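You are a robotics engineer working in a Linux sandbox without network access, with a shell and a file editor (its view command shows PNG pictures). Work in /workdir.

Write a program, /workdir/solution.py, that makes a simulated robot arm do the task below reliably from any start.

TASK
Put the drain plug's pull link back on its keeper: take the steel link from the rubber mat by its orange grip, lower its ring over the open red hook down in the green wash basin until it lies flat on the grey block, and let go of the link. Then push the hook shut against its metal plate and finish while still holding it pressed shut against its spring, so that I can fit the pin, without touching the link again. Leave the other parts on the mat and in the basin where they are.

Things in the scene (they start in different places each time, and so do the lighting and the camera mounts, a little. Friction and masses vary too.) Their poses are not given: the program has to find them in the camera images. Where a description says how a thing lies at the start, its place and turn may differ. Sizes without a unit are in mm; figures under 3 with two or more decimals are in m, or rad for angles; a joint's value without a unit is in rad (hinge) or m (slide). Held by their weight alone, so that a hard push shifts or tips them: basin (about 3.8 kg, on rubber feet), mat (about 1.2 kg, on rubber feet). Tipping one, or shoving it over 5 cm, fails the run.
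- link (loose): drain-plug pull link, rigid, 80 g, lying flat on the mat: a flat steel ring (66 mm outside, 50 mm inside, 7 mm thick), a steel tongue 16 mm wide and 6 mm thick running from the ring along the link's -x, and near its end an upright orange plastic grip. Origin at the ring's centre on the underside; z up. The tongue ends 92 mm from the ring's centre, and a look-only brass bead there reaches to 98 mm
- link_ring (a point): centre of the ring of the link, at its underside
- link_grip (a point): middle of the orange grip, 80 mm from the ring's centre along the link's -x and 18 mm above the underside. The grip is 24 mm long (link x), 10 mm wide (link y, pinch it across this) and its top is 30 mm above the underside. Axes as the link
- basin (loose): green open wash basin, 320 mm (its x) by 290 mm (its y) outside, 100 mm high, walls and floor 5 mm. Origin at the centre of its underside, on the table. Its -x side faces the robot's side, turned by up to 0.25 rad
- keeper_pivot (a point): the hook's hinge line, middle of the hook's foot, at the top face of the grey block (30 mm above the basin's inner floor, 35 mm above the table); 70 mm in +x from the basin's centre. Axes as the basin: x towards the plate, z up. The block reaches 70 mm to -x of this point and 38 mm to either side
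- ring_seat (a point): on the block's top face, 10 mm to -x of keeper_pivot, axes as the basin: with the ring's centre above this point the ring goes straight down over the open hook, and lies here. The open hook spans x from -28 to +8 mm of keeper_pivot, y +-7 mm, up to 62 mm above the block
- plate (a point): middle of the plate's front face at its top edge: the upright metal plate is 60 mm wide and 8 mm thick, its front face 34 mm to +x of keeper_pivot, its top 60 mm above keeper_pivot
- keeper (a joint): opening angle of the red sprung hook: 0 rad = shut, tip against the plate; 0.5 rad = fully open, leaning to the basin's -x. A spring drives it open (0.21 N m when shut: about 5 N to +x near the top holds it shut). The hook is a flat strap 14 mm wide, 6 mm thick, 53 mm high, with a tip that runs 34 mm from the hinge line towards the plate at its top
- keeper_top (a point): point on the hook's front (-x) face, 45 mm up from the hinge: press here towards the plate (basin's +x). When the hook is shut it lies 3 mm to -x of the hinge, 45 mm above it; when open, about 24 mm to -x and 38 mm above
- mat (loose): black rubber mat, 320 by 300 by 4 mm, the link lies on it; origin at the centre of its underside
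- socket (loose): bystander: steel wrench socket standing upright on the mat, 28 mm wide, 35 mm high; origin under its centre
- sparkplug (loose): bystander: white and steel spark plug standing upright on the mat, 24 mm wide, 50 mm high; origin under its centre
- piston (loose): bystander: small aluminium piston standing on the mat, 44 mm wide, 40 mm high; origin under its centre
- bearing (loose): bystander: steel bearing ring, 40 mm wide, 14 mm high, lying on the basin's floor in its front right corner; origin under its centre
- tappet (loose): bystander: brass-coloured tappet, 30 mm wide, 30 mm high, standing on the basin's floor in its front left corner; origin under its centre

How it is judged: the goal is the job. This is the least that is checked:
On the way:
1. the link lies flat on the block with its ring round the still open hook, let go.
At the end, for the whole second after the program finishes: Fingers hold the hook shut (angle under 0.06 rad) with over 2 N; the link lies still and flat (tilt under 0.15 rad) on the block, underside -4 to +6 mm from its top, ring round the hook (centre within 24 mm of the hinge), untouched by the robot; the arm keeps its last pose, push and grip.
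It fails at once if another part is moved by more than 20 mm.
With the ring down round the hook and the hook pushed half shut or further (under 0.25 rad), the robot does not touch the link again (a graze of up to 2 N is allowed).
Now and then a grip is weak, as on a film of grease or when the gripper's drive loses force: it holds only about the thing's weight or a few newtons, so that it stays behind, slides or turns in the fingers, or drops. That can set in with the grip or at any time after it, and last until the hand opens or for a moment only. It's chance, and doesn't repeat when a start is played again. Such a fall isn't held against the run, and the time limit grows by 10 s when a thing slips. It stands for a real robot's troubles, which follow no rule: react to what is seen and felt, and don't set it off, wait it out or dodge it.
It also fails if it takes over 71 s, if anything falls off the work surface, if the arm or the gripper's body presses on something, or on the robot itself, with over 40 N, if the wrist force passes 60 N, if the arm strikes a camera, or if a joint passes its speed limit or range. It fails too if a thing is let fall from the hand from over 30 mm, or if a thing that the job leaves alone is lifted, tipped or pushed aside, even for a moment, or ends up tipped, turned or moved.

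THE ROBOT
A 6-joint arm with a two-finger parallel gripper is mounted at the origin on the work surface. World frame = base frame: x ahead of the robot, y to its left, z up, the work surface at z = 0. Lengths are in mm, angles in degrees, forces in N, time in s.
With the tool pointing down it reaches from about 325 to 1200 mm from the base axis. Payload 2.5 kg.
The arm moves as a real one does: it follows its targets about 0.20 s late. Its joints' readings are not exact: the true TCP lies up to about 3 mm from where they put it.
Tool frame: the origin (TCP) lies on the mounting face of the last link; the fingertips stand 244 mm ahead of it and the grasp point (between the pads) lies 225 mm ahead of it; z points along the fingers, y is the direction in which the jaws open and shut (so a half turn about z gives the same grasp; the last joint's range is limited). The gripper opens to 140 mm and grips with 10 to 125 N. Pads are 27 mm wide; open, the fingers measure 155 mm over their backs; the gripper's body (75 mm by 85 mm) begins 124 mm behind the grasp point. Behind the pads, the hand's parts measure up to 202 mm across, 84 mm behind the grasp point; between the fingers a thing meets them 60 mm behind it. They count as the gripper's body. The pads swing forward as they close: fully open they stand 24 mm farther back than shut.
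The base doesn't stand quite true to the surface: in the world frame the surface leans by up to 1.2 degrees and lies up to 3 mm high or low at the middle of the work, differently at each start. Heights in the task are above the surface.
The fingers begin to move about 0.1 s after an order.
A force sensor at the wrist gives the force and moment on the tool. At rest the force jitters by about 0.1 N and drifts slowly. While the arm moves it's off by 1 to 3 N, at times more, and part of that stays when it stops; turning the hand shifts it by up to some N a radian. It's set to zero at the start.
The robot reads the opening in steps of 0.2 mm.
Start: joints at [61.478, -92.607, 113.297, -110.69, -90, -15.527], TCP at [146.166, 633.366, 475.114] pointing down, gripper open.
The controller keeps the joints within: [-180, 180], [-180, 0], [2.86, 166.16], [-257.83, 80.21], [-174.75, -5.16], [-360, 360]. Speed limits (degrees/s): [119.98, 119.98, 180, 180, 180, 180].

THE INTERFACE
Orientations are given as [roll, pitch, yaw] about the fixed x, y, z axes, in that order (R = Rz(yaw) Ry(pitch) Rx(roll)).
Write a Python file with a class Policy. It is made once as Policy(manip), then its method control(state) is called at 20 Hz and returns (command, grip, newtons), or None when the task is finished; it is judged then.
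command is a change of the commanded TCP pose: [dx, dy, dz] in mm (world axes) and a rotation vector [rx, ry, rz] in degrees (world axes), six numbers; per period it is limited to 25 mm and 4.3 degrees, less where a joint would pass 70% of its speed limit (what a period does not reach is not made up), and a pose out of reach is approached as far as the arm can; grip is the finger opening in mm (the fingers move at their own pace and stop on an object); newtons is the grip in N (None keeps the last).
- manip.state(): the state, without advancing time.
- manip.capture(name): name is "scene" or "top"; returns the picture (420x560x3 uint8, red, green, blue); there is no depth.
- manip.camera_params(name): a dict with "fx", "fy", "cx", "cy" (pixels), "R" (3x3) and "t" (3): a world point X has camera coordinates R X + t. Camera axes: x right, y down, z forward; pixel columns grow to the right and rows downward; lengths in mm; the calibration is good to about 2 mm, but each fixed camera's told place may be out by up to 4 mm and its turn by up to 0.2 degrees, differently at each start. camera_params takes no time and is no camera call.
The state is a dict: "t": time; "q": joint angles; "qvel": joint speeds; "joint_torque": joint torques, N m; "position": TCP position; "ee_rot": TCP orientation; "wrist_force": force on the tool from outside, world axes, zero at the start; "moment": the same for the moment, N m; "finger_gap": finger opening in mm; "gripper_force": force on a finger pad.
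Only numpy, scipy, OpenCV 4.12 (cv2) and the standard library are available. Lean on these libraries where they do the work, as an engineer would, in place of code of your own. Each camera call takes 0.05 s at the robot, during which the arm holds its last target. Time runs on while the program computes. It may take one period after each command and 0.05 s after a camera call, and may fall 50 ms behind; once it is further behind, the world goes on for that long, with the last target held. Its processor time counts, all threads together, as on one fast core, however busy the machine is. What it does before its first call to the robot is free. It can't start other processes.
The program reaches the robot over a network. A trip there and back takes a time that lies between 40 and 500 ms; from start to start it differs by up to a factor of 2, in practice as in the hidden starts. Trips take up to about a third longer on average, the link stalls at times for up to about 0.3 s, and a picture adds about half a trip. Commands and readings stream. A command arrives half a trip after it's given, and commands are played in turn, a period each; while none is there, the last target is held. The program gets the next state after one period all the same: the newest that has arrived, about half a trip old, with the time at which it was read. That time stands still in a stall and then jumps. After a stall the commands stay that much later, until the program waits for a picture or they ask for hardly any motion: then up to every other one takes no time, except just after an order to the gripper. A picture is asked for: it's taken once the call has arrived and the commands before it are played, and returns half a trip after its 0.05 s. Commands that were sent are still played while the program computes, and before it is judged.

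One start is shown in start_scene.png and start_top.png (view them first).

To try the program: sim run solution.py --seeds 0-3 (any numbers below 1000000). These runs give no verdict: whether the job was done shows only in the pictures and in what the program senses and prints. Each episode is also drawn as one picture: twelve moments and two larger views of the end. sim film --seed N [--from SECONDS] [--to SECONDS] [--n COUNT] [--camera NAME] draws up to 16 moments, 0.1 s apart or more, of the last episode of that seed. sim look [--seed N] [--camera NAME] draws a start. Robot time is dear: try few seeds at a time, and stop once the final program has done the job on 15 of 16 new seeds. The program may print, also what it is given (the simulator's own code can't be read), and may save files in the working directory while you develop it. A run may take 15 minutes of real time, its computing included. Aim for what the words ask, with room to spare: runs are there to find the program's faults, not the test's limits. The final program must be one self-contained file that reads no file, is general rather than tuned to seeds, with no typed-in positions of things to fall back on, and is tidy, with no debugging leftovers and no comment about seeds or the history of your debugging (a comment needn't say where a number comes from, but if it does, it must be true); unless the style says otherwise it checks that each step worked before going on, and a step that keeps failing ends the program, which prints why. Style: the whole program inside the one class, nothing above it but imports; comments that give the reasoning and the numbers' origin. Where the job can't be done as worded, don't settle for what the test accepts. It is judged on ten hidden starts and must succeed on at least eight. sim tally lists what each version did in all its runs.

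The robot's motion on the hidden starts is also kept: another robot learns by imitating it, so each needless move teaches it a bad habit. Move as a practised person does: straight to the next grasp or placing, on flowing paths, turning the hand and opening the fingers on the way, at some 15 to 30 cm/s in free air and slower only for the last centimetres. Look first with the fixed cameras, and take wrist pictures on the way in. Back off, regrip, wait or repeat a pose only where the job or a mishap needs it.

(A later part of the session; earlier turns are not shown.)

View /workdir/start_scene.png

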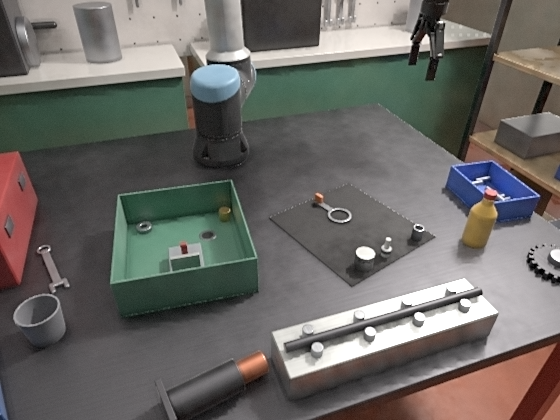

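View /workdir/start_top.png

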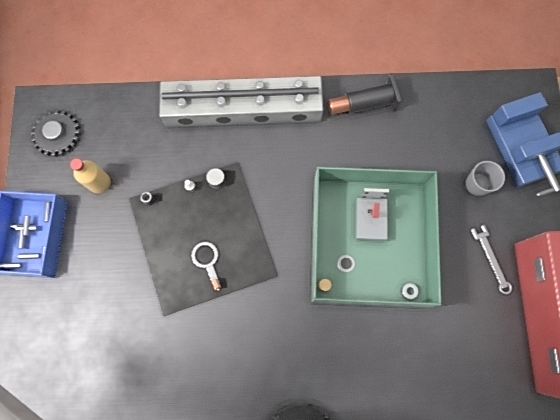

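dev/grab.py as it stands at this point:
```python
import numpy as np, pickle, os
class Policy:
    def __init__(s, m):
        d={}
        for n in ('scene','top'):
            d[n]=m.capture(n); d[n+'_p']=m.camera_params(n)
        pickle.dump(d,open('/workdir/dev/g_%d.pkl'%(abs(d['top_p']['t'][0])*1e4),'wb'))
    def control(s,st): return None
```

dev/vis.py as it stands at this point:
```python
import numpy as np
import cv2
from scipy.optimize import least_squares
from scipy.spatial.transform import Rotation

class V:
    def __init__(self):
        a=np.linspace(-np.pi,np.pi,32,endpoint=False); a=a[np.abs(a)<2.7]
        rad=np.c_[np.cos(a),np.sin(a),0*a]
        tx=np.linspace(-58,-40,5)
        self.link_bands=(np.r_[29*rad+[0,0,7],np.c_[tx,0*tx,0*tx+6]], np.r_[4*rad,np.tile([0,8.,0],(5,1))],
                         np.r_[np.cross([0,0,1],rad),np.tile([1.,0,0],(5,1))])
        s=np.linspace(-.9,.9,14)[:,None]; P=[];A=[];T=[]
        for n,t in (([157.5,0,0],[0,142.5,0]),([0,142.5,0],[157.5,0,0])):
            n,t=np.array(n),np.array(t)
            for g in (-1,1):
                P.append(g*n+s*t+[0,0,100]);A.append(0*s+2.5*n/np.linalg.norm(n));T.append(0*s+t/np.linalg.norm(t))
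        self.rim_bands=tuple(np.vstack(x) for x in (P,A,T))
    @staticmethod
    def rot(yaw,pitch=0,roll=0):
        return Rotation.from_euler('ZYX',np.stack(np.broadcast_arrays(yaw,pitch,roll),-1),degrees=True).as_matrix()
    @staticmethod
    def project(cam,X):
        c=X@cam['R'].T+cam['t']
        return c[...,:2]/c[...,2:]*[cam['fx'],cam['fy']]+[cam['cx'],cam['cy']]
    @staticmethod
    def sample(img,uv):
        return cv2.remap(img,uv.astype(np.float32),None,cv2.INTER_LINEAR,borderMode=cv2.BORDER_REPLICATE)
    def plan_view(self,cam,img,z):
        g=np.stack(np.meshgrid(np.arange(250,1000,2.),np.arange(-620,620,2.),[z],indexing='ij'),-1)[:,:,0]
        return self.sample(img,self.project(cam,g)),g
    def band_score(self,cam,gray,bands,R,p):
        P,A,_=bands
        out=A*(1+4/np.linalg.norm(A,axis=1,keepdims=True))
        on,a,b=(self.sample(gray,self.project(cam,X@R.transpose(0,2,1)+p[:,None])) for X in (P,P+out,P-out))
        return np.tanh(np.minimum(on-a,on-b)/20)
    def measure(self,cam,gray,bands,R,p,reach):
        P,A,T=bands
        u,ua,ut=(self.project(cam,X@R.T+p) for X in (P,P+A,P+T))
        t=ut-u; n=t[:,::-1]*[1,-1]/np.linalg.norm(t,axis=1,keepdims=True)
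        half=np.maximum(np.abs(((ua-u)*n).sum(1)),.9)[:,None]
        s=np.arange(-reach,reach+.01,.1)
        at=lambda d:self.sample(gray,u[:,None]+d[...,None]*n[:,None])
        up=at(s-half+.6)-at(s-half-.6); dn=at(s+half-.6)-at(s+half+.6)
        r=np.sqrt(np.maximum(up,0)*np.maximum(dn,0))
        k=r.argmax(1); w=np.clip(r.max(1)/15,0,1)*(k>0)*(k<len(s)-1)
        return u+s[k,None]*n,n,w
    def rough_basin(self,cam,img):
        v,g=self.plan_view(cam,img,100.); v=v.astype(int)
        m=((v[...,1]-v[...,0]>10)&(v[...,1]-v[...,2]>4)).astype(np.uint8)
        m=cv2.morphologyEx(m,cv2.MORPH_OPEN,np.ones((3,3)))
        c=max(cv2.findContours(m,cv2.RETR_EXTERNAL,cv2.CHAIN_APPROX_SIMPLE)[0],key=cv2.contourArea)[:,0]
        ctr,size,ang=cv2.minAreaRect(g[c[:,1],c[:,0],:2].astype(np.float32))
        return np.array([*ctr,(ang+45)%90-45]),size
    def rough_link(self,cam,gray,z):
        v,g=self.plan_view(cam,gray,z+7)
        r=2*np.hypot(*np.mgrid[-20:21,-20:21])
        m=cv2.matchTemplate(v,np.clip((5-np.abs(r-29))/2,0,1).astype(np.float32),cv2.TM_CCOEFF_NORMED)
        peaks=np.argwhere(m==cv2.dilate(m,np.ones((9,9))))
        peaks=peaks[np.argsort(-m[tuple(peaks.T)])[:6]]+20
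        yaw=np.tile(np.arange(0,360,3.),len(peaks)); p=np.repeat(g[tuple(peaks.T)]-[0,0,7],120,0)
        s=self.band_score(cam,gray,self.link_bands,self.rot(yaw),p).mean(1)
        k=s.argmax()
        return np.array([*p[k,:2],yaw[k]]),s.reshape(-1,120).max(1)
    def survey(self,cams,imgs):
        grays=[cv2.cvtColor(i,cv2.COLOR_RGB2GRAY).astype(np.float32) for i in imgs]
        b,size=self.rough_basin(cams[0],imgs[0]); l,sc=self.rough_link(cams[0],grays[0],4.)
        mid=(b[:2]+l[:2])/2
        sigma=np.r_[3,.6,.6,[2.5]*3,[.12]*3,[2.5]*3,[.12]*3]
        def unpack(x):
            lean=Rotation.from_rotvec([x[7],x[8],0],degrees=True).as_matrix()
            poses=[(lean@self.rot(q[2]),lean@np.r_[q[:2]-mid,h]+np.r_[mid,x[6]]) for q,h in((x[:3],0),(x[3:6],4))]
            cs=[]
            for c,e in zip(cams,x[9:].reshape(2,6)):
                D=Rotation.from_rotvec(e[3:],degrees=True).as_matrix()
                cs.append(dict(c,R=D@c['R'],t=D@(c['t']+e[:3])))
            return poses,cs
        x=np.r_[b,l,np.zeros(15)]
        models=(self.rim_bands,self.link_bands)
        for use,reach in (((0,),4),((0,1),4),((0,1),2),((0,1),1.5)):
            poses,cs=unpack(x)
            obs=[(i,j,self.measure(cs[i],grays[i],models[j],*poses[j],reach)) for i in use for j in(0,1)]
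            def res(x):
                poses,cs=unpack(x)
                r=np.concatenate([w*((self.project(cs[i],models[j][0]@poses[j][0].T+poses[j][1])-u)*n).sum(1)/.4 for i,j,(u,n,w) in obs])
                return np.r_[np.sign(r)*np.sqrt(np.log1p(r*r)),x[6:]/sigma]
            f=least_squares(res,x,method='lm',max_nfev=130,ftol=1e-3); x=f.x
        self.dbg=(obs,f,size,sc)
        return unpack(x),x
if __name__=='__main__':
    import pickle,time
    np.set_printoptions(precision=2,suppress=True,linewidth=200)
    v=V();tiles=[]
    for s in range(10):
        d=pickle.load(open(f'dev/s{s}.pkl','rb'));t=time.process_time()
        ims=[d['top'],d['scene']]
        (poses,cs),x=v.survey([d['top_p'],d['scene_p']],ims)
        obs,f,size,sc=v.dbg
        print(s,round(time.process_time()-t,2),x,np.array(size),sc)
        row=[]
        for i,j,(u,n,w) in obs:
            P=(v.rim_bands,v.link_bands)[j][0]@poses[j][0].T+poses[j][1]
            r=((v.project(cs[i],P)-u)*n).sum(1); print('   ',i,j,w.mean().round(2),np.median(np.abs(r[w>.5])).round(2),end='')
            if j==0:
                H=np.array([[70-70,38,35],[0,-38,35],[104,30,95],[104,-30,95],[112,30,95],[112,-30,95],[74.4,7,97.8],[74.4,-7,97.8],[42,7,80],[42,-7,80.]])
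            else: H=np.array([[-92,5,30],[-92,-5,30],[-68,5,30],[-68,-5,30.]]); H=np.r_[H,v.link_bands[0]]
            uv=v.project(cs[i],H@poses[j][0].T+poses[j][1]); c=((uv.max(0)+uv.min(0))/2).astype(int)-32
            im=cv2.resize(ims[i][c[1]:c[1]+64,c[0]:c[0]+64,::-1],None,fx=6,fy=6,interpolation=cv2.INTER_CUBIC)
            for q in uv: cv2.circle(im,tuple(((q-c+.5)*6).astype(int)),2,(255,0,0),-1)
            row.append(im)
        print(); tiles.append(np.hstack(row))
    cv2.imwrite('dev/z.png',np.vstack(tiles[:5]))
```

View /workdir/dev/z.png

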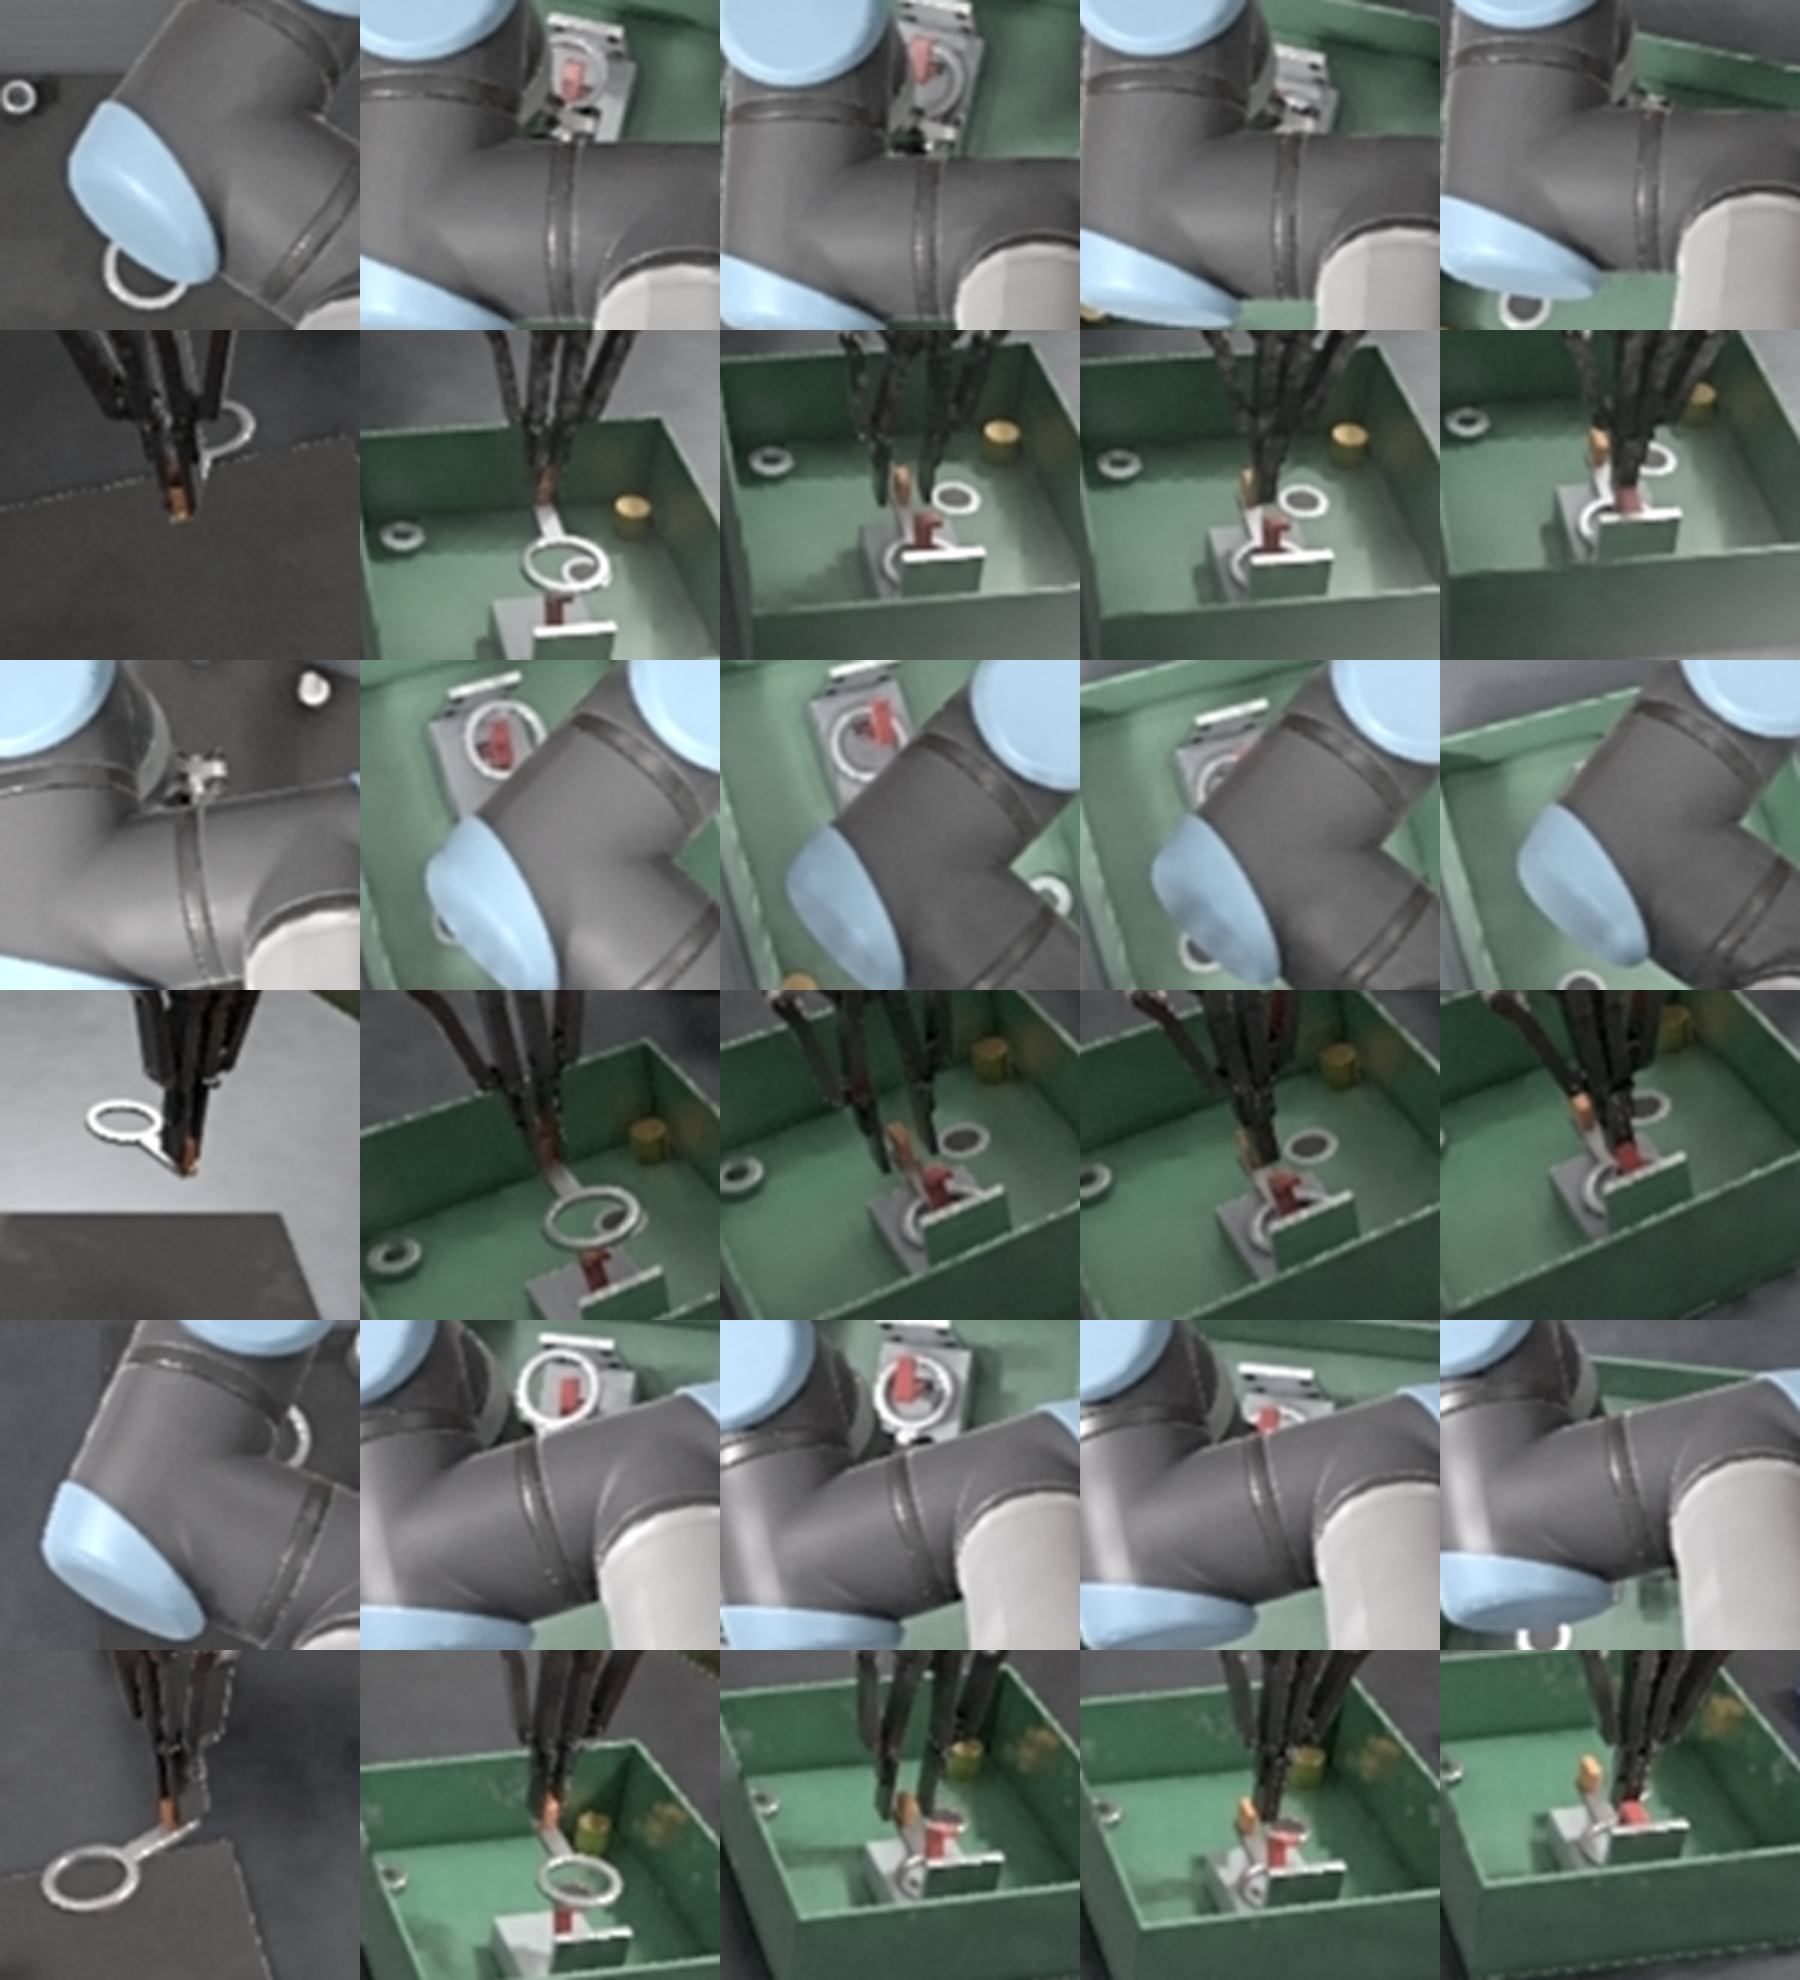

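```bash
cd /workdir; python3 - <<'E'
import pickle,numpy as np
np.set_printoptions(precision=2,suppress=True,linewidth=200)
for f in (556,494,537):
    log,pics,poses,cs=pickle.load(open(f'dev/p_{f}.pkl','rb'))
    Rb,pb=poses[0]
    for tag in ('close','touch','push'):
        L=[l for l in log if l[0]==tag or (tag=='push' and l[0]=='hold')]
        f0=L[9 if tag!='close' else 3][1]['wrist_force']; n=0;m=0
        for i,(t,s,p,g) in enumerate(L):
            F=Rb.T@(s['wrist_force']-f0); q=Rb.T@(s['position']-[0,0,244]-pb)-[70,0,35]
            if (np.linalg.norm(F)>1.5 and n<2) or (tag=='push' and F[0]<-6.5 and m<3):
                n+=1; m+=F[0]<-6.5; print(f,tag,round(s['t'],2),q,F,s['finger_gap'])
        print('   end',F)
E
```

```text
556 close 7.04 [  56.77 -369.75  -17.49] [-5.49  1.64 11.04] 7.992000000000001
556 close 7.08 [  56.76 -369.74  -17.51] [-5.84  1.7  11.99] 7.992000000000001
   end [-7.96  2.42 15.56]
556 touch 20.42 [-89.97  -0.14  11.49] [-2.7  -0.71  6.4 ] 7.992000000000001
556 touch 20.5 [-89.9   -0.11  11.31] [-5.85 -1.29 13.15] 7.992000000000001
   end [-13.43  -1.67  27.25]
556 push 29.75 [-39.82  -0.    34.96] [-1.68  0.52  0.53] 0.0
556 push 29.8 [-39.6   0.   34.9] [-3.62  0.42  1.8 ] 0.0
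556 push 33.97 [-14.71   0.02  34.85] [-6.67  0.04  4.65] 0.0
556 push 34.02 [-14.5    0.03  34.79] [-9.84 -0.06  7.11] 0.0
556 push 34.05 [-14.38   0.04  34.74] [-11.4   -0.14   8.17] 0.0
   end [-40.47  -1.87  30.45]
494 close 4.93 [ 59.99 478.1  -17.6 ] [-5.14  0.17 10.54] 7.77
494 close 4.97 [ 59.99 478.11 -17.62] [-5.66 -0.04 11.03] 7.77
   end [-7.09  0.03 13.71]
494 touch 17.94 [-89.91  -0.01  13.14] [-2.19  1.65  5.96] 7.77
494 touch 17.99 [-89.91  -0.05  13.  ] [-4.63  3.28 10.58] 7.77
   end [-12.44   7.28  25.  ]
494 push 27.32 [-38.85   0.01  34.98] [-1.61 -0.23  0.45] 0.0
494 push 27.38 [-38.57   0.01  34.94] [-3.75 -0.09  1.25] 0.0
494 push 31.58 [-13.51  -0.06  35.  ] [-11.02   0.48   7.57] 0.0
494 push 31.63 [-13.29  -0.07  34.98] [-14.11   1.03   9.85] 0.0
494 push 31.68 [-13.11  -0.06  34.97] [-16.78   1.42  11.5 ] 0.0
   end [-40.8    5.11  28.39]
537 close 6.59 [  32.03 -389.61  -17.51] [-8.81  3.24 17.  ] 7.77
537 close 6.64 [  32.04 -389.58  -17.49] [-9.19  2.76 18.34] 7.77
   end [-11.73   3.47  22.79]
537 touch 18.54 [-90.02  -0.12  13.94] [-1.04  0.26  1.42] 7.77
537 touch 18.59 [-90.01  -0.12  13.71] [-1.38  0.14  2.01] 7.77
   end [-17.14  -3.66  31.87]
537 push 28.54 [-37.92  -0.01  34.97] [-1.5   0.16  0.81] 0.0
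537 push 28.6 [-37.65  -0.    34.9 ] [-3.57  0.02  2.06] 0.0
537 push 32.9 [-12.63   0.03  34.86] [-9.62 -0.25  6.9 ] 0.0
537 push 32.93 [-12.5    0.03  34.82] [-11.12  -0.35   7.69] 0.0
537 push 32.98 [-12.31   0.04  34.77] [-14.08  -0.56  10.77] 0.0
   end [-41.3   -2.63  30.33]
```

```bash
cd /workdir; cat > solution.py <<'E'
import cv2
import numpy as np
from scipy.ndimage import uniform_filter1d
from scipy.optimize import least_squares
from scipy.spatial.transform import Rotation


class Policy:
    """Hang the pull link on its keeper, then hold the keeper shut.

    Everything is worked out in the surface frame (z = 0 on the leaning work
    surface), which the first look measures. A pose is six numbers, [x, y, z,
    yaw, pitch, roll] in mm and degrees. The hand's pose is that of the point
    between its fingertips, with z pointing up the fingers and y across the jaws.
    The job is a generator that yields one hand pose per control period.
    """

    class Failure(Exception):
        """A step cannot be completed; the message says why."""

    # From the task's description.
    DT = 0.05
    FINGERS = 244.0                 # TCP to fingertips
    PAD_HALF = 13.5                 # half a pad's width
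    MAT = 4.0
    PIVOT = (70.0, 0.0, 35.0)       # keeper_pivot in the basin
    HOOK_BACK = -28.0               # the open hook's upper corner, from the pivot
    HOOK_TRAVEL = 25.0              # that corner goes from x = -28 to x = -3

    # Fingertips in the link: 18 mm of the grip between the pads, and 6 mm clear
    # of the tongue, which covers the height errors of cameras and arm.
    PINCH = (-80.0, 0.0, 12.0, 0.0, 0.0, 0.0)
    GRIP_N = 40.0                   # the link weighs 0.8 N, but 50 mm off the pads
    OPEN = 40.0                     # 15 mm to either side of the grip
    CRUISE_Z = 150.0                # fingertips; the link then clears the rim by 38 mm
    PUSH_Z = 34.0                   # over the block: 11 mm below the hook's corner
    HOLD_N = 10.0                   # twice the spring's force
    FAST, TURN = 280.0, 68.0        # mm/s and degrees/s; the limit is 86 degrees/s
    ATTEMPTS = 4

    def __init__(self, manip):
        cv2.setNumThreads(1)
        self.link_bands, self.rim_bands = self.make_bands()
        self.manip = manip
        self.state = manip.state()
        self.gap = self.state["finger_gap"]
        self.job = self.run()
        self.sent = None

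    def control(self, state):
        self.state = state
        try:
            self.cmd = np.array(next(self.job), float)
        except StopIteration:
            return None
        except self.Failure as why:
            print("Stopped:", why)
            return None
        R, p = self.frame(self.compose(self.surface, self.cmd))
        tcp = p + self.FINGERS * R[:, 2]
        last_R, last_tcp = self.sent
        self.sent = R, tcp
        turn = Rotation.from_matrix(R @ last_R.T).as_rotvec(degrees=True)
        return np.r_[tcp - last_tcp, turn], self.gap, self.GRIP_N

    # ------------------------------------------------------------------ the job

    def run(self):
        link = self.survey()
        hand = self.hand_axes()
        self.sent = hand, self.state["position"]
        self.cmd = self.hand()
        for _ in range(self.ATTEMPTS):
            if (yield from self.pick(link)) and (yield from self.seat()):
                yield from self.shut_hook()
                print("The link is on its keeper and the hook is held shut: fit the pin.")
                return
            link = yield from self.recover()
        raise self.Failure(f"the link was not seated in {self.ATTEMPTS} attempts")

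    def pick(self, link):
        """Go to the link and pinch its grip; True if the fingers closed on it."""
        self.lay = link
        grasp = self.choose_grasp(link)
        self.gap = self.OPEN
        above = self.compose(grasp, (0, 0, 25, 0, 0, 0))
        route = [(p, self.FAST) for p in self.arch(above, self.CRUISE_Z)]
        if not (yield from self.glide(route + [(grasp, 70)], self.bumped(15))):
            print("The hand met something on its way to the link.")
            return False
        yield from self.pause(0.15)     # the arm lags 0.1 s more than the fingers
        self.gap = 0.0
        yield from self.pause(2.0, lambda: self.state["finger_gap"] < 12)
        yield from self.pause(0.1)
        self.in_hand = self.compose(self.inverse(grasp), link)
        if not self.holding():
            print("The fingers did not close on the grip.")
        return self.holding()

    def seat(self):
        """Carry the link over the hook, lower it and let go; True if it lies right."""
        height = self.CRUISE_Z - self.PINCH[2] - self.PIVOT[2]
        hover = self.hand_for(-8, height - 10)
        lost = lambda: not self.holding()
        route = [(p, self.FAST) for p in self.arch(hover, self.CRUISE_Z)]
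        if (yield from self.glide(route, lost)):
            yield from self.settle()
        if lost():
            print("The link slipped out of the fingers.")
            return False
        if not self.measure_held_link():
            return False

        # Passing the tip (z 63 to 50), the ring has 9 mm to both tip and plate
        # at x = -8; passing the hook's corner (z 45) it has more room at x = -13.
        route = [(self.hand_for(x, z), v) for x, z, v in
                 ((-8, 70, 110), (-8, 53, 70), (-13, 42, 70), (-10, 14, 70), (-10, 2.5, 35))]
        bumped = self.bumped(6)
        if not (yield from self.glide(route, lambda: lost() or bumped())) or lost():
            print("The link caught or slipped on its way down.")
            return False
        down = -self.frame(self.basin)[0][:, 2]
        start = self.force()
        yield from self.creep(down, 7.5, 1.3, lambda: (start - self.force()) @ down > 2.5)
        yield from self.let_go()
        return self.link_is_seated()

    def shut_hook(self):
        """Step over the link's grip, push the hook to its stop and stay there."""
        ahead = self.frame(self.basin)[0][:, 0]
        facing = self.compose(self.inverse(self.basin), self.cmd)
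        yaw = 180.0 * round(facing[3] / 180)
        at = lambda x, z: self.near(self.at_pivot(x, 0, z, yaw))
        reach = lambda: (self.hand()[:3] - at(0, 0)[:3]) @ ahead
        touch_x = self.HOOK_BACK - self.PAD_HALF

        # The fingers shut once they are above the link's grip (30 mm high).
        x = facing[0] - self.PIVOT[0]
        yield from self.glide([(at(x + 3, 36), 110), (at(x + 14, 46), 110),
                               (at(touch_x - 16, 42), 90), (at(touch_x - 8, self.PUSH_Z), 50),
                               (at(touch_x + 15, self.PUSH_Z), 25)],
                              self.watch_hook(at, reach, ahead))
        yield from self.pause(1.5, lambda: self.touched is not None or self.arrived(0.5))
        if self.touched is None:
            raise self.Failure("the fingers did not meet the hook")

        # The stop is stiff (about 11 N/mm measured) and is felt half a second
        # late, so its place is predicted from the first touch and crept up to.
        stop_x = self.touched + self.HOOK_TRAVEL
        push = lambda: (self.unloaded - self.force()) @ ahead
        yield from self.glide([(at(stop_x - 1.0, self.PUSH_Z), 25)], lambda: push() > 15)
        yield from self.creep(ahead, 6.0, 0.8, lambda: push() > 0.75 * self.HOLD_N)
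        for _ in range(4):
            yield from self.pause(0.3)
            yield from self.settle()
            if 0.8 * self.HOLD_N < push() < 1.8 * self.HOLD_N:
                break
            step = np.clip((1.2 * self.HOLD_N - push()) / 12, -1.5, 0.5)
            yield self.cmd + np.r_[step * ahead, 0, 0, 0]
            yield from self.pause(0.4)
        # 0.06 rad is 3 mm at the hook's top.
        if push() < 0.7 * self.HOLD_N or reach() < stop_x - 3:
            raise self.Failure(f"the hook did not shut: {push():.1f} N at "
                               f"{stop_x - reach():.1f} mm before its stop")

    def watch_hook(self, at, reach, ahead):
        """A monitor that shuts the fingers in passing and notes where they meet the hook."""
        self.touched, self.unloaded = None, self.force()
        free = [reach()]

        def monitor():
            if self.cmd[2] > at(0, 40)[2]:
                self.gap = 0.0
            if self.touched is None:
                # The spring's preload of about 4.5 N sets in within half a millimetre.
                if (self.unloaded - self.force()) @ ahead > 2.8 and free[0] > self.HOOK_BACK - 25:
                    self.touched = (free[0] + reach()) / 2 - 0.3
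                else:
                    free[0] = reach()
            return False
        return monitor

    def let_go(self):
        self.gap = 30.0
        yield from self.pause(2.0, lambda: self.state["finger_gap"] > 13)

    def recover(self):
        """After a mishap: free the hand, and find the link again."""
        if self.holding():
            yield from self.put_back()
        self.gap = 30.0
        if self.cmd[2] < self.CRUISE_Z - 20:
            yield from self.let_go()
            yield from self.glide([(np.r_[self.cmd[:2], self.CRUISE_Z, self.cmd[3:]], 200)])
        # The arm hides its surroundings from the top camera; if need be it swings aside.
        bearing = np.arctan2(self.cmd[1], self.cmd[0])
        side = -np.sign(bearing) or 1.0
        for swing in (0.0, 0.7, 1.3):
            if swing:
                a = bearing + side * swing
                aside = np.r_[430 * np.cos(a), 430 * np.sin(a), self.CRUISE_Z + 50, self.cmd[3], 0, 0]
                yield from self.glide([(p, self.FAST) for p in self.arch(aside, self.CRUISE_Z)])
            yield from self.settle()
            link = self.find_loose_link(self.look())
            if link is not None:
                return link
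        raise self.Failure("the link cannot be found lying with its grip upwards")

    def put_back(self):
        """Lay a badly held link back where it lay, so that it can be gripped afresh."""
        grasp = self.near(self.compose(self.lay, self.PINCH), 180)
        above = grasp + (0, 0, 70, 0, 0, 0)
        lost = lambda: not self.holding()
        if (yield from self.glide([(p, self.FAST) for p in self.arch(above, self.CRUISE_Z)], lost)):
            bumped = self.bumped(12)
            yield from self.glide([(grasp + (0, 0, 6, 0, 0, 0), 60)], lambda: lost() or bumped())
        yield from self.let_go()

    # ------------------------------------------------------------------ planning

    def choose_grasp(self, link):
        """Of the equal grasps, the one with the least turning there and on to the hook."""
        options = []
        for flip in (0, 180):
            grasp = self.near(self.compose(link, np.add(self.PINCH, (0, 0, 0, flip, 0, 0))))
            final = grasp[3] + self.wrap(self.basin[3] - link[3])
            # The last joint stands at base angle minus yaw, and ends at 360 degrees.
            in_range = max(abs(grasp[3]), abs(final)) < 300
            options.append((not in_range, abs(grasp[3] - self.cmd[3]), flip, grasp))
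        return min(options)[-1]

    def at_pivot(self, x, y, z, yaw=0.0):
        return self.compose(self.basin, np.r_[np.add(self.PIVOT, (x, y, z)), yaw, 0, 0])

    def hand_for(self, x, z):
        """The hand's pose that holds the link level with its ring at x, z from the pivot."""
        return self.near(self.compose(self.at_pivot(x, 0, z), self.inverse(self.in_hand)))

    def near(self, pose, period=360):
        """The same pose with its yaw counted from the hand's present one."""
        yaw = self.cmd[3] + self.wrap(pose[3] - self.cmd[3], period)
        return np.r_[pose[:3], yaw, pose[4:]]

    def arch(self, goal, top):
        """Poses up to height `top`, across and down to `goal`, with rounded corners."""
        start = self.cmd
        span = max(np.linalg.norm(goal[:2] - start[:2]), 1e-3)
        if span < 40:       # a regrip: nothing lies between
            top = min(top, max(start[2], goal[2]))
        a, b = np.array([0, max(start[2], top)]), np.array([1, max(goal[2], top)])
        bend = min(0.5, 110 / span) * (b - a)
        t = np.linspace(0, 1, 9)[:, None]
        bezier = lambda p, q, r: (1 - t) ** 2 * p + 2 * t * (1 - t) * q + t ** 2 * r
        u, z = np.vstack([(0, start[2]), bezier(np.array([0, max(start[2], top - 70)]), a, a + bend),
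                          (1 - t) * (a + bend) + t * (b - bend),
                          bezier(b - bend, b, np.array([1, max(goal[2], top - 70)])), (1, goal[2])]).T

        # Straight across, bowed out only if it would pass inside the arm's reach (325 mm).
        p, q = complex(*start[:2]), complex(*goal[:2])
        line, bow = p + u * (q - p), p * (q / p) ** u
        for share in np.linspace(0, 1, 11):
            xy = line + share * (bow - line)
            if np.abs(xy).min() > min(370, abs(p) - 3, abs(q) - 3):
                break

        # The hand turns only near the top, where a held ring swings clear of the rim.
        turning = np.r_[0, np.cumsum(np.hypot(np.diff(u) * span, np.diff(z)) * (z[1:] > top - 25)
                                     * (z[:-1] > top - 25) + 1e-6)]
        angles = start[3:] + (turning / turning[-1])[:, None] * (goal[3:] - start[3:])
        return np.c_[xy.real, xy.imag, z, angles]

    # ------------------------------------------------------------------ moving

    def glide(self, route, abort=None):
        """Pass through (pose, speed) pairs without stopping; False if aborted."""
        poses = np.array([self.cmd] + [p for p, _ in route])
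        steps = np.diff(poses, axis=0)
        spans = np.maximum(np.linalg.norm(steps[:, :3], axis=1) / [v for _, v in route],
                           np.linalg.norm(steps[:, 3:], axis=1) / self.TURN)
        times = np.r_[0, np.cumsum(spans + 1e-6)]
        # A running mean over 0.35 s ramps the speed and rounds the corners.
        ticks = np.arange(-2, times[-1] / self.DT + 4) * self.DT
        path = np.array([np.interp(ticks, times, c) for c in poses.T]).T
        for pose in uniform_filter1d(path, 7, axis=0, mode="nearest"):
            step = pose - self.cmd
            yield pose
            if abort and abort():
                yield self.cmd + step / 2
                return False
        return True

    def creep(self, direction, distance, lead, done):
        """Advance until done(). The target never leads the last reported position
        by more than `lead`, which bounds the overshoot whatever the delay."""
        origin, gone = self.cmd, 0.0
        for _ in range(int(5 / self.DT)):
            reached = (self.hand()[:3] - origin[:3]) @ direction
            if done() or reached > distance - lead:
                return
            gone = np.clip(reached + lead, gone, gone + 0.4)
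            yield origin + np.r_[gone * direction, 0, 0, 0]

    def pause(self, seconds, until=None):
        for _ in range(round(seconds / self.DT)):
            if until and until():
                return
            yield self.cmd

    def settle(self):
        yield from self.pause(1.5, lambda: self.arrived(2.5))

    # ------------------------------------------------------------------ feeling

    def hand_axes(self):
        tool = Rotation.from_euler("xyz", self.state["ee_rot"], degrees=True).as_matrix()
        return tool * (1, -1, -1)

    def hand(self):
        R = self.hand_axes()
        tips = self.pose(R, self.state["position"] - self.FINGERS * R[:, 2])
        return self.compose(self.inverse(self.surface), tips)

    def arrived(self, tolerance):
        error = self.hand() - self.cmd
        return max(np.linalg.norm(error[:3]), abs(self.wrap(error[3]))) < tolerance

    def force(self):
        return np.array(self.state["wrist_force"])

    def bumped(self, newtons):
        start = self.force()
        return lambda: np.linalg.norm(self.force() - start) > newtons

    def holding(self):
        # The 10 mm grip reads 8 mm between the soft pads, the tongue would read 14.
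        return 5 < self.state["finger_gap"] < 12

    # ------------------------------------------------------------------ seeing

    def survey(self):
        """The first look: the surface, the basin and the link, whose pose is returned.

        Both things stand on one plane and are seen by both cameras, so one fit also
        takes up the cameras' mounting errors, as far as they disagree.
        """
        self.cameras = [self.manip.camera_params(name) for name in ("top", "scene")]
        views = self.look()
        basin = self.rough_basin(views[0])
        score, link = self.ring_candidates(views[0], self.MAT)[0]
        if score < 0.5:
            raise self.Failure("the link is not to be seen on the mat")
        middle = np.r_[(basin[:2] + link[:2]) / 2, 0]

        def unpack(x):
            lean = self.frame(np.r_[0, 0, 0, 0, x[7:9]])[0]
            origin = middle - lean @ middle + (0, 0, x[6])
            cameras = []
            for camera, error in zip(self.cameras, x[9:].reshape(2, 6)):
                R, t = self.frame(error)
                cameras.append(dict(camera, R=R @ camera["R"] @ lean,
                                    t=R @ (camera["R"] @ origin + camera["t"] + t)))
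            things = (np.r_[x[:2], 0, x[2], 0, 0], np.r_[x[3:5], self.MAT, x[5], 0, 0])
            return cameras, things, (lean, origin)

        # Spreads: about half the stated bounds of the surface's and the cameras' errors.
        spread = np.r_[[1e3] * 6, 2.0, 0.6, 0.6, ([2.5] * 3 + [0.12] * 3) * 2]
        x = np.r_[basin[[0, 1, 3]], link[[0, 1, 3]], np.zeros(15)]
        models = (self.rim_bands, "gray"), (self.link_bands, "steel")
        x = self.fit(views, models, unpack, x, spread, ((1, 4), (2, 4), (2, 2), (2, 1.5)))
        self.cameras, (self.basin, link), surface = unpack(x)
        self.surface = self.pose(*surface)
        rim = self.band_score(self.cameras[0], views[0]["gray"], self.rim_bands, self.basin[None])
        if rim[0] < 0.15:
            raise self.Failure("the basin's rim is not where its colour is")
        return link

    def measure_held_link(self):
        """Find how the link sits in the fingers; True if it can be seated so."""
        views = self.look()
        pinch = self.compose(self.compose(self.cmd, self.in_hand), self.PINCH)
        # The link can slide between the pads and swing about the jaws' axis.
        to_link = lambda x: self.compose(self.compose(pinch, x), self.inverse(self.PINCH))
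        tries = self.grid((-6, -3, 0, 3, 6), (-4, 0, 4), (-8, -4, 0, 3), (0,), np.arange(-4, 60, 2), (0,))
        scores = self.link_scores(views, to_link(tries)).sum(0) - 0.004 * np.abs(tries).sum(1)
        x = self.fit_link(views, to_link, tries[scores.argmax()], (4, 3, 2, 1.5, 4, 1))
        seen = self.link_scores(views, to_link(x)[None])[:, 0]
        self.note("held", x, seen)
        if seen.max() < 0.35 or abs(x[4]) > 15:
            print("The link has turned in the fingers.")
            return False
        self.in_hand = self.compose(self.inverse(self.cmd), to_link(x))
        return True

    def link_is_seated(self):
        views = self.look()
        seat = self.at_pivot(-10, 0, 0)
        tries = self.compose(seat, self.grid(*[np.arange(-8, 9, 2)] * 2, (0,), (-6, -3, 0, 3, 6), (0,), (0,)))
        ring, grip = self.link_scores(views, tries), self.grip_scores(views, tries)
        best = (ring.sum(0) + grip.max(0)).argmax()
        self.note("seated", self.compose(self.inverse(seat), tries[best]), ring[:, best], grip[:, best])
        return True

    def find_loose_link(self, views):
        """The pose of a link that was left behind or dropped, or None."""
        found = []
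        for view in views:
            for _, link in self.ring_candidates(view, self.MAT)[:1]:
                to_link = lambda x: self.compose(link, x)
                link = to_link(self.fit_link(views, to_link, np.zeros(6), (10, 10, 1.5, 10, 1, 1)))
                found.append((self.link_scores(views, link[None]).max(), link))
        score, link = max(found, key=lambda f: f[0])
        self.note("loose", link, score)
        return link if score > 0.7 else None

    def note(self, *a):
        pass

    def look(self):
        views = []
        for name, camera in zip(("top", "scene"), self.cameras):
            rgb = self.manip.capture(name).astype(np.float32)
            r, g, b = cv2.split(rgb)
            low, high = np.minimum(np.minimum(r, g), b), np.maximum(np.maximum(r, g), b)
            # "steel" is bright only where the picture is bright and colourless.
            views.append(dict(camera=camera, gray=cv2.cvtColor(rgb, cv2.COLOR_RGB2GRAY),
                              steel=low - 0.5 * (high - low), green=np.minimum(g - r - 10, g - b - 4),
                              orange=np.minimum(r - g, 2 * (g - b))))
        return views

    def rough_basin(self, view):
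        green, ground = self.plan_view(view, "green", 100.0)
        mask = cv2.morphologyEx((green > 0).astype(np.uint8), cv2.MORPH_OPEN, np.ones((3, 3)))
        outlines = cv2.findContours(mask, cv2.RETR_EXTERNAL, cv2.CHAIN_APPROX_SIMPLE)[0]
        # The green wall behind the bench can show too: take the patch of the basin's size.
        boxes = [cv2.minAreaRect(ground[c[:, 0, 1], c[:, 0, 0], :2].astype(np.float32)) for c in outlines]
        misfit = lambda box: np.abs(np.sort(box[1]) - (290, 320)).max()
        if not boxes or min(map(misfit, boxes)) > 50:
            raise self.Failure("the basin is not to be seen")
        centre, _, angle = min(boxes, key=misfit)
        return np.r_[centre, 0, self.wrap(angle, 90), 0, 0]

    def ring_candidates(self, view, z):
        """Likely poses of the link lying flat at height z, as (score, pose), best first."""
        steel, ground = self.plan_view(view, "steel", z + 7)
        radius = 2 * np.hypot(*np.mgrid[-20:21, -20:21])
        ring = np.clip((5 - np.abs(radius - 29)) / 2, 0, 1).astype(np.float32)
        match = cv2.matchTemplate(steel, ring, cv2.TM_CCOEFF_NORMED)
        peaks = np.argwhere(match == cv2.dilate(match, np.ones((9, 9))))
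        found = []
        for peak in peaks[np.argsort(-match[tuple(peaks.T)])[:6]] + 20:
            x, y, _ = ground[tuple(peak)]
            tries = self.grid((x,), (y,), (z,), np.arange(0, 360, 3), (0,), (0,))
            scores = self.band_score(view["camera"], view["steel"], self.link_bands, tries)
            found.append((scores.max(), tries[scores.argmax()]))
        return sorted(found, key=lambda f: -f[0])

    def plan_view(self, view, channel, z):
        """The picture laid on the plane at height z within the arm's reach, 2 mm a pixel."""
        ground = np.stack(np.meshgrid(np.arange(200, 1000, 2.0), np.arange(-620, 620, 2.0), z,
                                      indexing="ij"), -1)[:, :, 0]
        return self.sample(view[channel], self.project(view["camera"], ground)), ground

    @staticmethod
    def make_bands():
        """The link's top face and the basin's rim as bright bands: points on the
        middle line, vectors across to the edge, and directions along."""
        a = np.linspace(-2.65, 2.65, 28)        # the ring, but for where the tongue joins
        out = np.c_[np.cos(a), np.sin(a), 0 * a]
        link = [(29 * n + (0, 0, 7), 4 * n, (-n[1], n[0], 0)) for n in out]
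        link += [((x, 0, 6), (0, 8, 0), (1, 0, 0)) for x in np.linspace(-58, -38, 6)]
        rim = []
        for s in np.linspace(-0.9, 0.9, 14):
            for side in (-1, 1):
                rim.append(((157.5 * side, 142.5 * s, 100), (2.5, 0, 0), (0, 1, 0)))
                rim.append(((157.5 * s, 142.5 * side, 100), (0, 2.5, 0), (1, 0, 0)))
        return [np.array(bands, float).transpose(1, 0, 2) for bands in (link, rim)]

    def band_score(self, camera, image, bands, poses):
        """For each pose, how well the band stands out on both sides: 1 at best."""
        points, across, _ = bands
        beside = across * (1 + 4 / np.linalg.norm(across, axis=1, keepdims=True))
        on, left, right = (self.sample(image, self.project(camera, self.place(poses, p)))
                           for p in (points, points + beside, points - beside))
        return np.tanh(np.maximum(np.minimum(on - left, on - right), -5) / 20).mean(1)

    def link_scores(self, views, poses):
        return np.array([self.band_score(v["camera"], v["steel"], self.link_bands, poses) for v in views])

    def grip_scores(self, views, poses):
        """For each view and pose, the share of the grip that shows orange."""
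        points = self.place(poses, self.grid((-88, -80, -72), (0,), (12, 19, 26)))
        return np.array([(self.sample(v["orange"], self.project(v["camera"], points)) > 20).mean(1)
                         for v in views])

    def find_band(self, camera, image, bands, pose, reach):
        """Where the band's middle shows, within `reach` pixels across it:
        image points, their normals, and weights."""
        points, across, along = bands
        u, edge, ahead = (self.project(camera, self.place(pose, p))
                          for p in (points, points + across, points + along))
        normal = (ahead - u)[:, ::-1] * (1, -1) / np.linalg.norm(ahead - u, axis=1, keepdims=True)
        half = np.maximum(np.abs(((edge - u) * normal).sum(1)), 0.9)[:, None]
        s = np.arange(-reach, reach + 0.01, 0.1)
        at = lambda d: self.sample(image, u[:, None] + d[..., None] * normal[:, None])
        rise, fall = at(s - half + 0.6) - at(s - half - 0.6), at(s + half - 0.6) - at(s + half + 0.6)
        response = np.sqrt(np.maximum(rise, 0) * np.maximum(fall, 0))
        k = response.argmax(1)
        weight = np.clip(response.max(1) / 15, 0, 1) * (k > 0) * (k < len(s) - 1)
        return u + s[k, None] * normal, normal, weight

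    def fit(self, views, models, unpack, x, spread, rounds):
        """Fit x so that the bands fall where they show. unpack(x) gives the cameras
        and the things' poses; a round is (number of views used, reach in pixels)."""
        for count, reach in rounds:
            cameras, poses = unpack(x)[:2]
            seen = [(i, j, *self.find_band(cameras[i], views[i][channel], bands, poses[j], reach))
                    for i in range(count) for j, (bands, channel) in enumerate(models)]

            def residuals(x):
                cameras, poses = unpack(x)[:2]
                points = [self.place(pose, bands[0]) for pose, (bands, _) in zip(poses, models)]
                r = np.concatenate([w * ((self.project(cameras[i], points[j]) - u) * n).sum(1)
                                    for i, j, u, n, w in seen]) / 0.4
                # Cauchy loss on the pixels only, against hidden parts and stray edges.
                return np.r_[np.sign(r) * np.sqrt(np.log1p(r * r)), x / spread]

            x = x + least_squares(lambda dx: residuals(x + dx), 0 * x, max_nfev=5, x_scale="jac").x
        return x

    def fit_link(self, views, to_link, x, spread):
        unpack = lambda x: (self.cameras, [to_link(x)])
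        return self.fit(views, [(self.link_bands, "steel")], unpack, x, spread, ((2, 2.5), (2, 1.5)))

    @staticmethod
    def project(camera, points):
        c = points @ camera["R"].T + camera["t"]
        return c[..., :2] / c[..., 2:] * (camera["fx"], camera["fy"]) + (camera["cx"], camera["cy"])

    @staticmethod
    def sample(image, uv):
        return cv2.remap(image, uv.astype(np.float32), None, cv2.INTER_LINEAR,
                         borderMode=cv2.BORDER_REPLICATE)

    # ------------------------------------------------------------------ poses

    @staticmethod
    def frame(pose):
        pose = np.asarray(pose, float)
        return Rotation.from_euler("ZYX", pose[..., 3:], degrees=True).as_matrix(), pose[..., :3]

    @staticmethod
    def pose(R, p):
        return np.concatenate([p, Rotation.from_matrix(R).as_euler("ZYX", degrees=True)], -1)

    def compose(self, a, b):
        (Ra, pa), (Rb, pb) = self.frame(a), self.frame(b)
        return self.pose(Ra @ Rb, pa + (Ra @ pb[..., None])[..., 0])

    def inverse(self, pose):
        R, p = self.frame(pose)
        return self.pose(R.T, -R.T @ p)

    def place(self, pose, points):
        R, p = self.frame(pose)
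        return points @ R.swapaxes(-1, -2) + p[..., None, :]

    @staticmethod
    def grid(*axes):
        return np.stack(np.meshgrid(*axes, indexing="ij"), -1).reshape(-1, len(axes)).astype(float)

    @staticmethod
    def wrap(angle, period=360):
        return (angle + period / 2) % period - period / 2
E
cat > dev/mk.py <<'E'
# builds dev/dbg.py: the solution plus logging (and optional injected faults)
import sys
src=open('/workdir/solution.py').read().replace('class Policy:','class Base:')
src+='''
import pickle,time
class Policy(Base):
    def __init__(self,m):
        self.log=[];self.pics=[];self.n=0
        np.set_printoptions(precision=2,suppress=True,linewidth=200)
        super().__init__(m)
    def note(self,*a): print('  %.1f'%self.state['t'],*a)
    def look(self):
        m=self.manip; got=[]
        class M:
            def capture(s,n): got.append(m.capture(n)); return got[-1]
        self.manip=M(); v=super().look(); self.manip=m
        self.pics.append(dict(t=self.state['t'],tag=self.tag(),ims=got,cams=self.cameras,cmd=getattr(self,'cmd',None),in_hand=getattr(self,'in_hand',None)))
        return v
    def tag(self):
        g=self.job.gi_yieldfrom if not self.job.gi_running else None; n=[]
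        while g is not None: n.append(g.gi_code.co_name); g=g.gi_yieldfrom
        return '/'.join(n)
    def control(self,s):
        r=super().control(s)
        self.log.append((self.tag(),s,self.cmd.copy(),self.gap))
        if r is None:
            name='/workdir/dev/r_%d_%d.pkl'%(self.basin[0],abs(self.basin[1]))
            print('  end',s['t'],name[9:],'F',s['wrist_force']-getattr(self,'unloaded',0),'touch',getattr(self,'touched',None),'at',self.compose(self.inverse(self.at_pivot(0,0,0)),self.hand())[:3])
            pickle.dump((self.log,self.pics,dict(basin=self.basin,surface=self.surface,lay=self.lay)),open(name,'wb'))
            return r
        return self.fault(r)
    def fault(self,r): return r
'''
if len(sys.argv)>1: src+=open(sys.argv[1]).read()
open('/workdir/dev/dbg.py','w').write(src)
E
cat > dev/off.py <<'E'
import sys,pickle,numpy as np,time
sys.path.insert(0,'/workdir'); from solution import Policy
np.set_printoptions(precision=2,suppress=True,linewidth=200)
class M:
    def __init__(s,d): s.d=d
    def state(s): return dict(finger_gap=140,position=np.array([146.17,633.37,475.11]),ee_rot=np.array([180,0,77.]),wrist_force=np.zeros(3),t=0)
    def capture(s,n): return s.d[n]
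    def camera_params(s,n): return s.d[n+'_p']
if __name__=='__main__':
  for k in range(10):
    p=Policy(M(pickle.load(open(f'dev/s{k}.pkl','rb')))); t=time.process_time()
    l=p.survey(); print(k,round(time.process_time()-t,2),l,p.basin,p.surface)
    p=Policy(p.manip); c=[p.control(p.state) for i in range(45)]; c=np.array([x[0] for x in c]); print('    ',np.linalg.norm(c[:,:3],axis=1).max(),np.abs(c[:,3:]).max(),c[0])
E
OMP_NUM_THREADS=1 python3 dev/off.py
```

```text
0 0.14 [ 515.18 -207.32    4.    160.04    0.      0.  ] [556.62 154.22   0.   -13.97   0.     0.  ] [ 0.   -0.    2.49 -0.    0.06  0.91]
     14.06661310398635 1.2146231263304244 [ 0.89 -1.78 -0.17  0.   -0.    0.17]
1 0.13 [433.44 239.89   4.   184.76   0.     0.  ] [ 493.08 -248.4     0.     12.86    0.      0.  ] [0.05 0.   6.35 0.   0.81 0.01]
     14.09543498862906 1.95152864762707 [ 1.38 -1.41 -0.3  -0.    0.   -0.28]
2 0.13 [ 592.6  -188.72    4.    295.49    0.      0.  ] [538.51 285.71   0.   -11.86   0.     0.  ] [ 0.    0.01 -1.18  0.   -0.11  0.89]
     14.06051154429076 0.6430821811242434 [ 0.95 -1.75 -0.19  0.   -0.    0.09]
3 0.12 [607.65 248.28   4.    69.22   0.     0.  ] [ 592.42 -169.05    0.      2.41    0.      0.  ] [  0.08   0.   -10.87   0.    -0.93  -0.03]
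     13.943918229667386 0.17773112296333468 [ 1.34 -1.45 -0.26  0.   -0.   -0.03]
4 0.13 [ 406.89 -119.55    4.     87.97    0.      0.  ] [487.94 316.95   0.   -12.13   0.     0.  ] [ 0.03  0.    6.02 -0.    0.58 -0.17]
     14.014121732216555 0.1774958472593134 [ 1.13 -1.64 -0.18 -0.    0.    0.03]
5 0.12 [501.72 210.77   4.   356.75   0.     0.  ] [ 564.45 -183.42    0.     -6.26    0.      0.  ] [-0.    0.   -0.47  0.    0.02  0.76]
     14.143755924677068 2.311882727384133 [ 1.1  -1.66 -0.31  0.    0.   -0.33]
6 0.11 [ 467.68 -173.23    4.    196.03    0.      0.  ] [477.15 294.15   0.    -3.6    0.     0.  ] [0.03 0.   5.98 0.   0.7  0.37]
     14.055994193786779 0.9902304508014382 [ 0.91 -1.77 -0.19 -0.    0.   -0.14]
7 0.12 [600.32 103.76   4.   102.64   0.     0.  ] [ 509.76 -251.96    0.     -7.83    0.      0.  ] [ 0.01 -0.01 -3.94  0.   -0.5   0.81]
     14.042901126379066 0.4781061880120986 [ 1.21 -1.58 -0.2   0.   -0.    0.07]
8 0.12 [ 412.21 -296.39    4.    327.11    0.      0.  ] [426.79 191.95   0.     8.16   0.     0.  ] [ 0.01 -0.    1.89 -0.    0.34  0.04]
     14.023840408425423 1.04221641726868 [ 1.37 -1.45 -0.17  0.    0.    0.14]
9 0.12 [570.97 284.39   4.    94.74   0.     0.  ] [ 491.53 -264.4     0.      7.84    0.      0.  ] [ 0.02  0.    4.21 -0.    0.49 -0.29]
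     14.02840228638096 0.4199862490576917 [ 1.42 -1.39 -0.27 -0.    0.    0.06]
```

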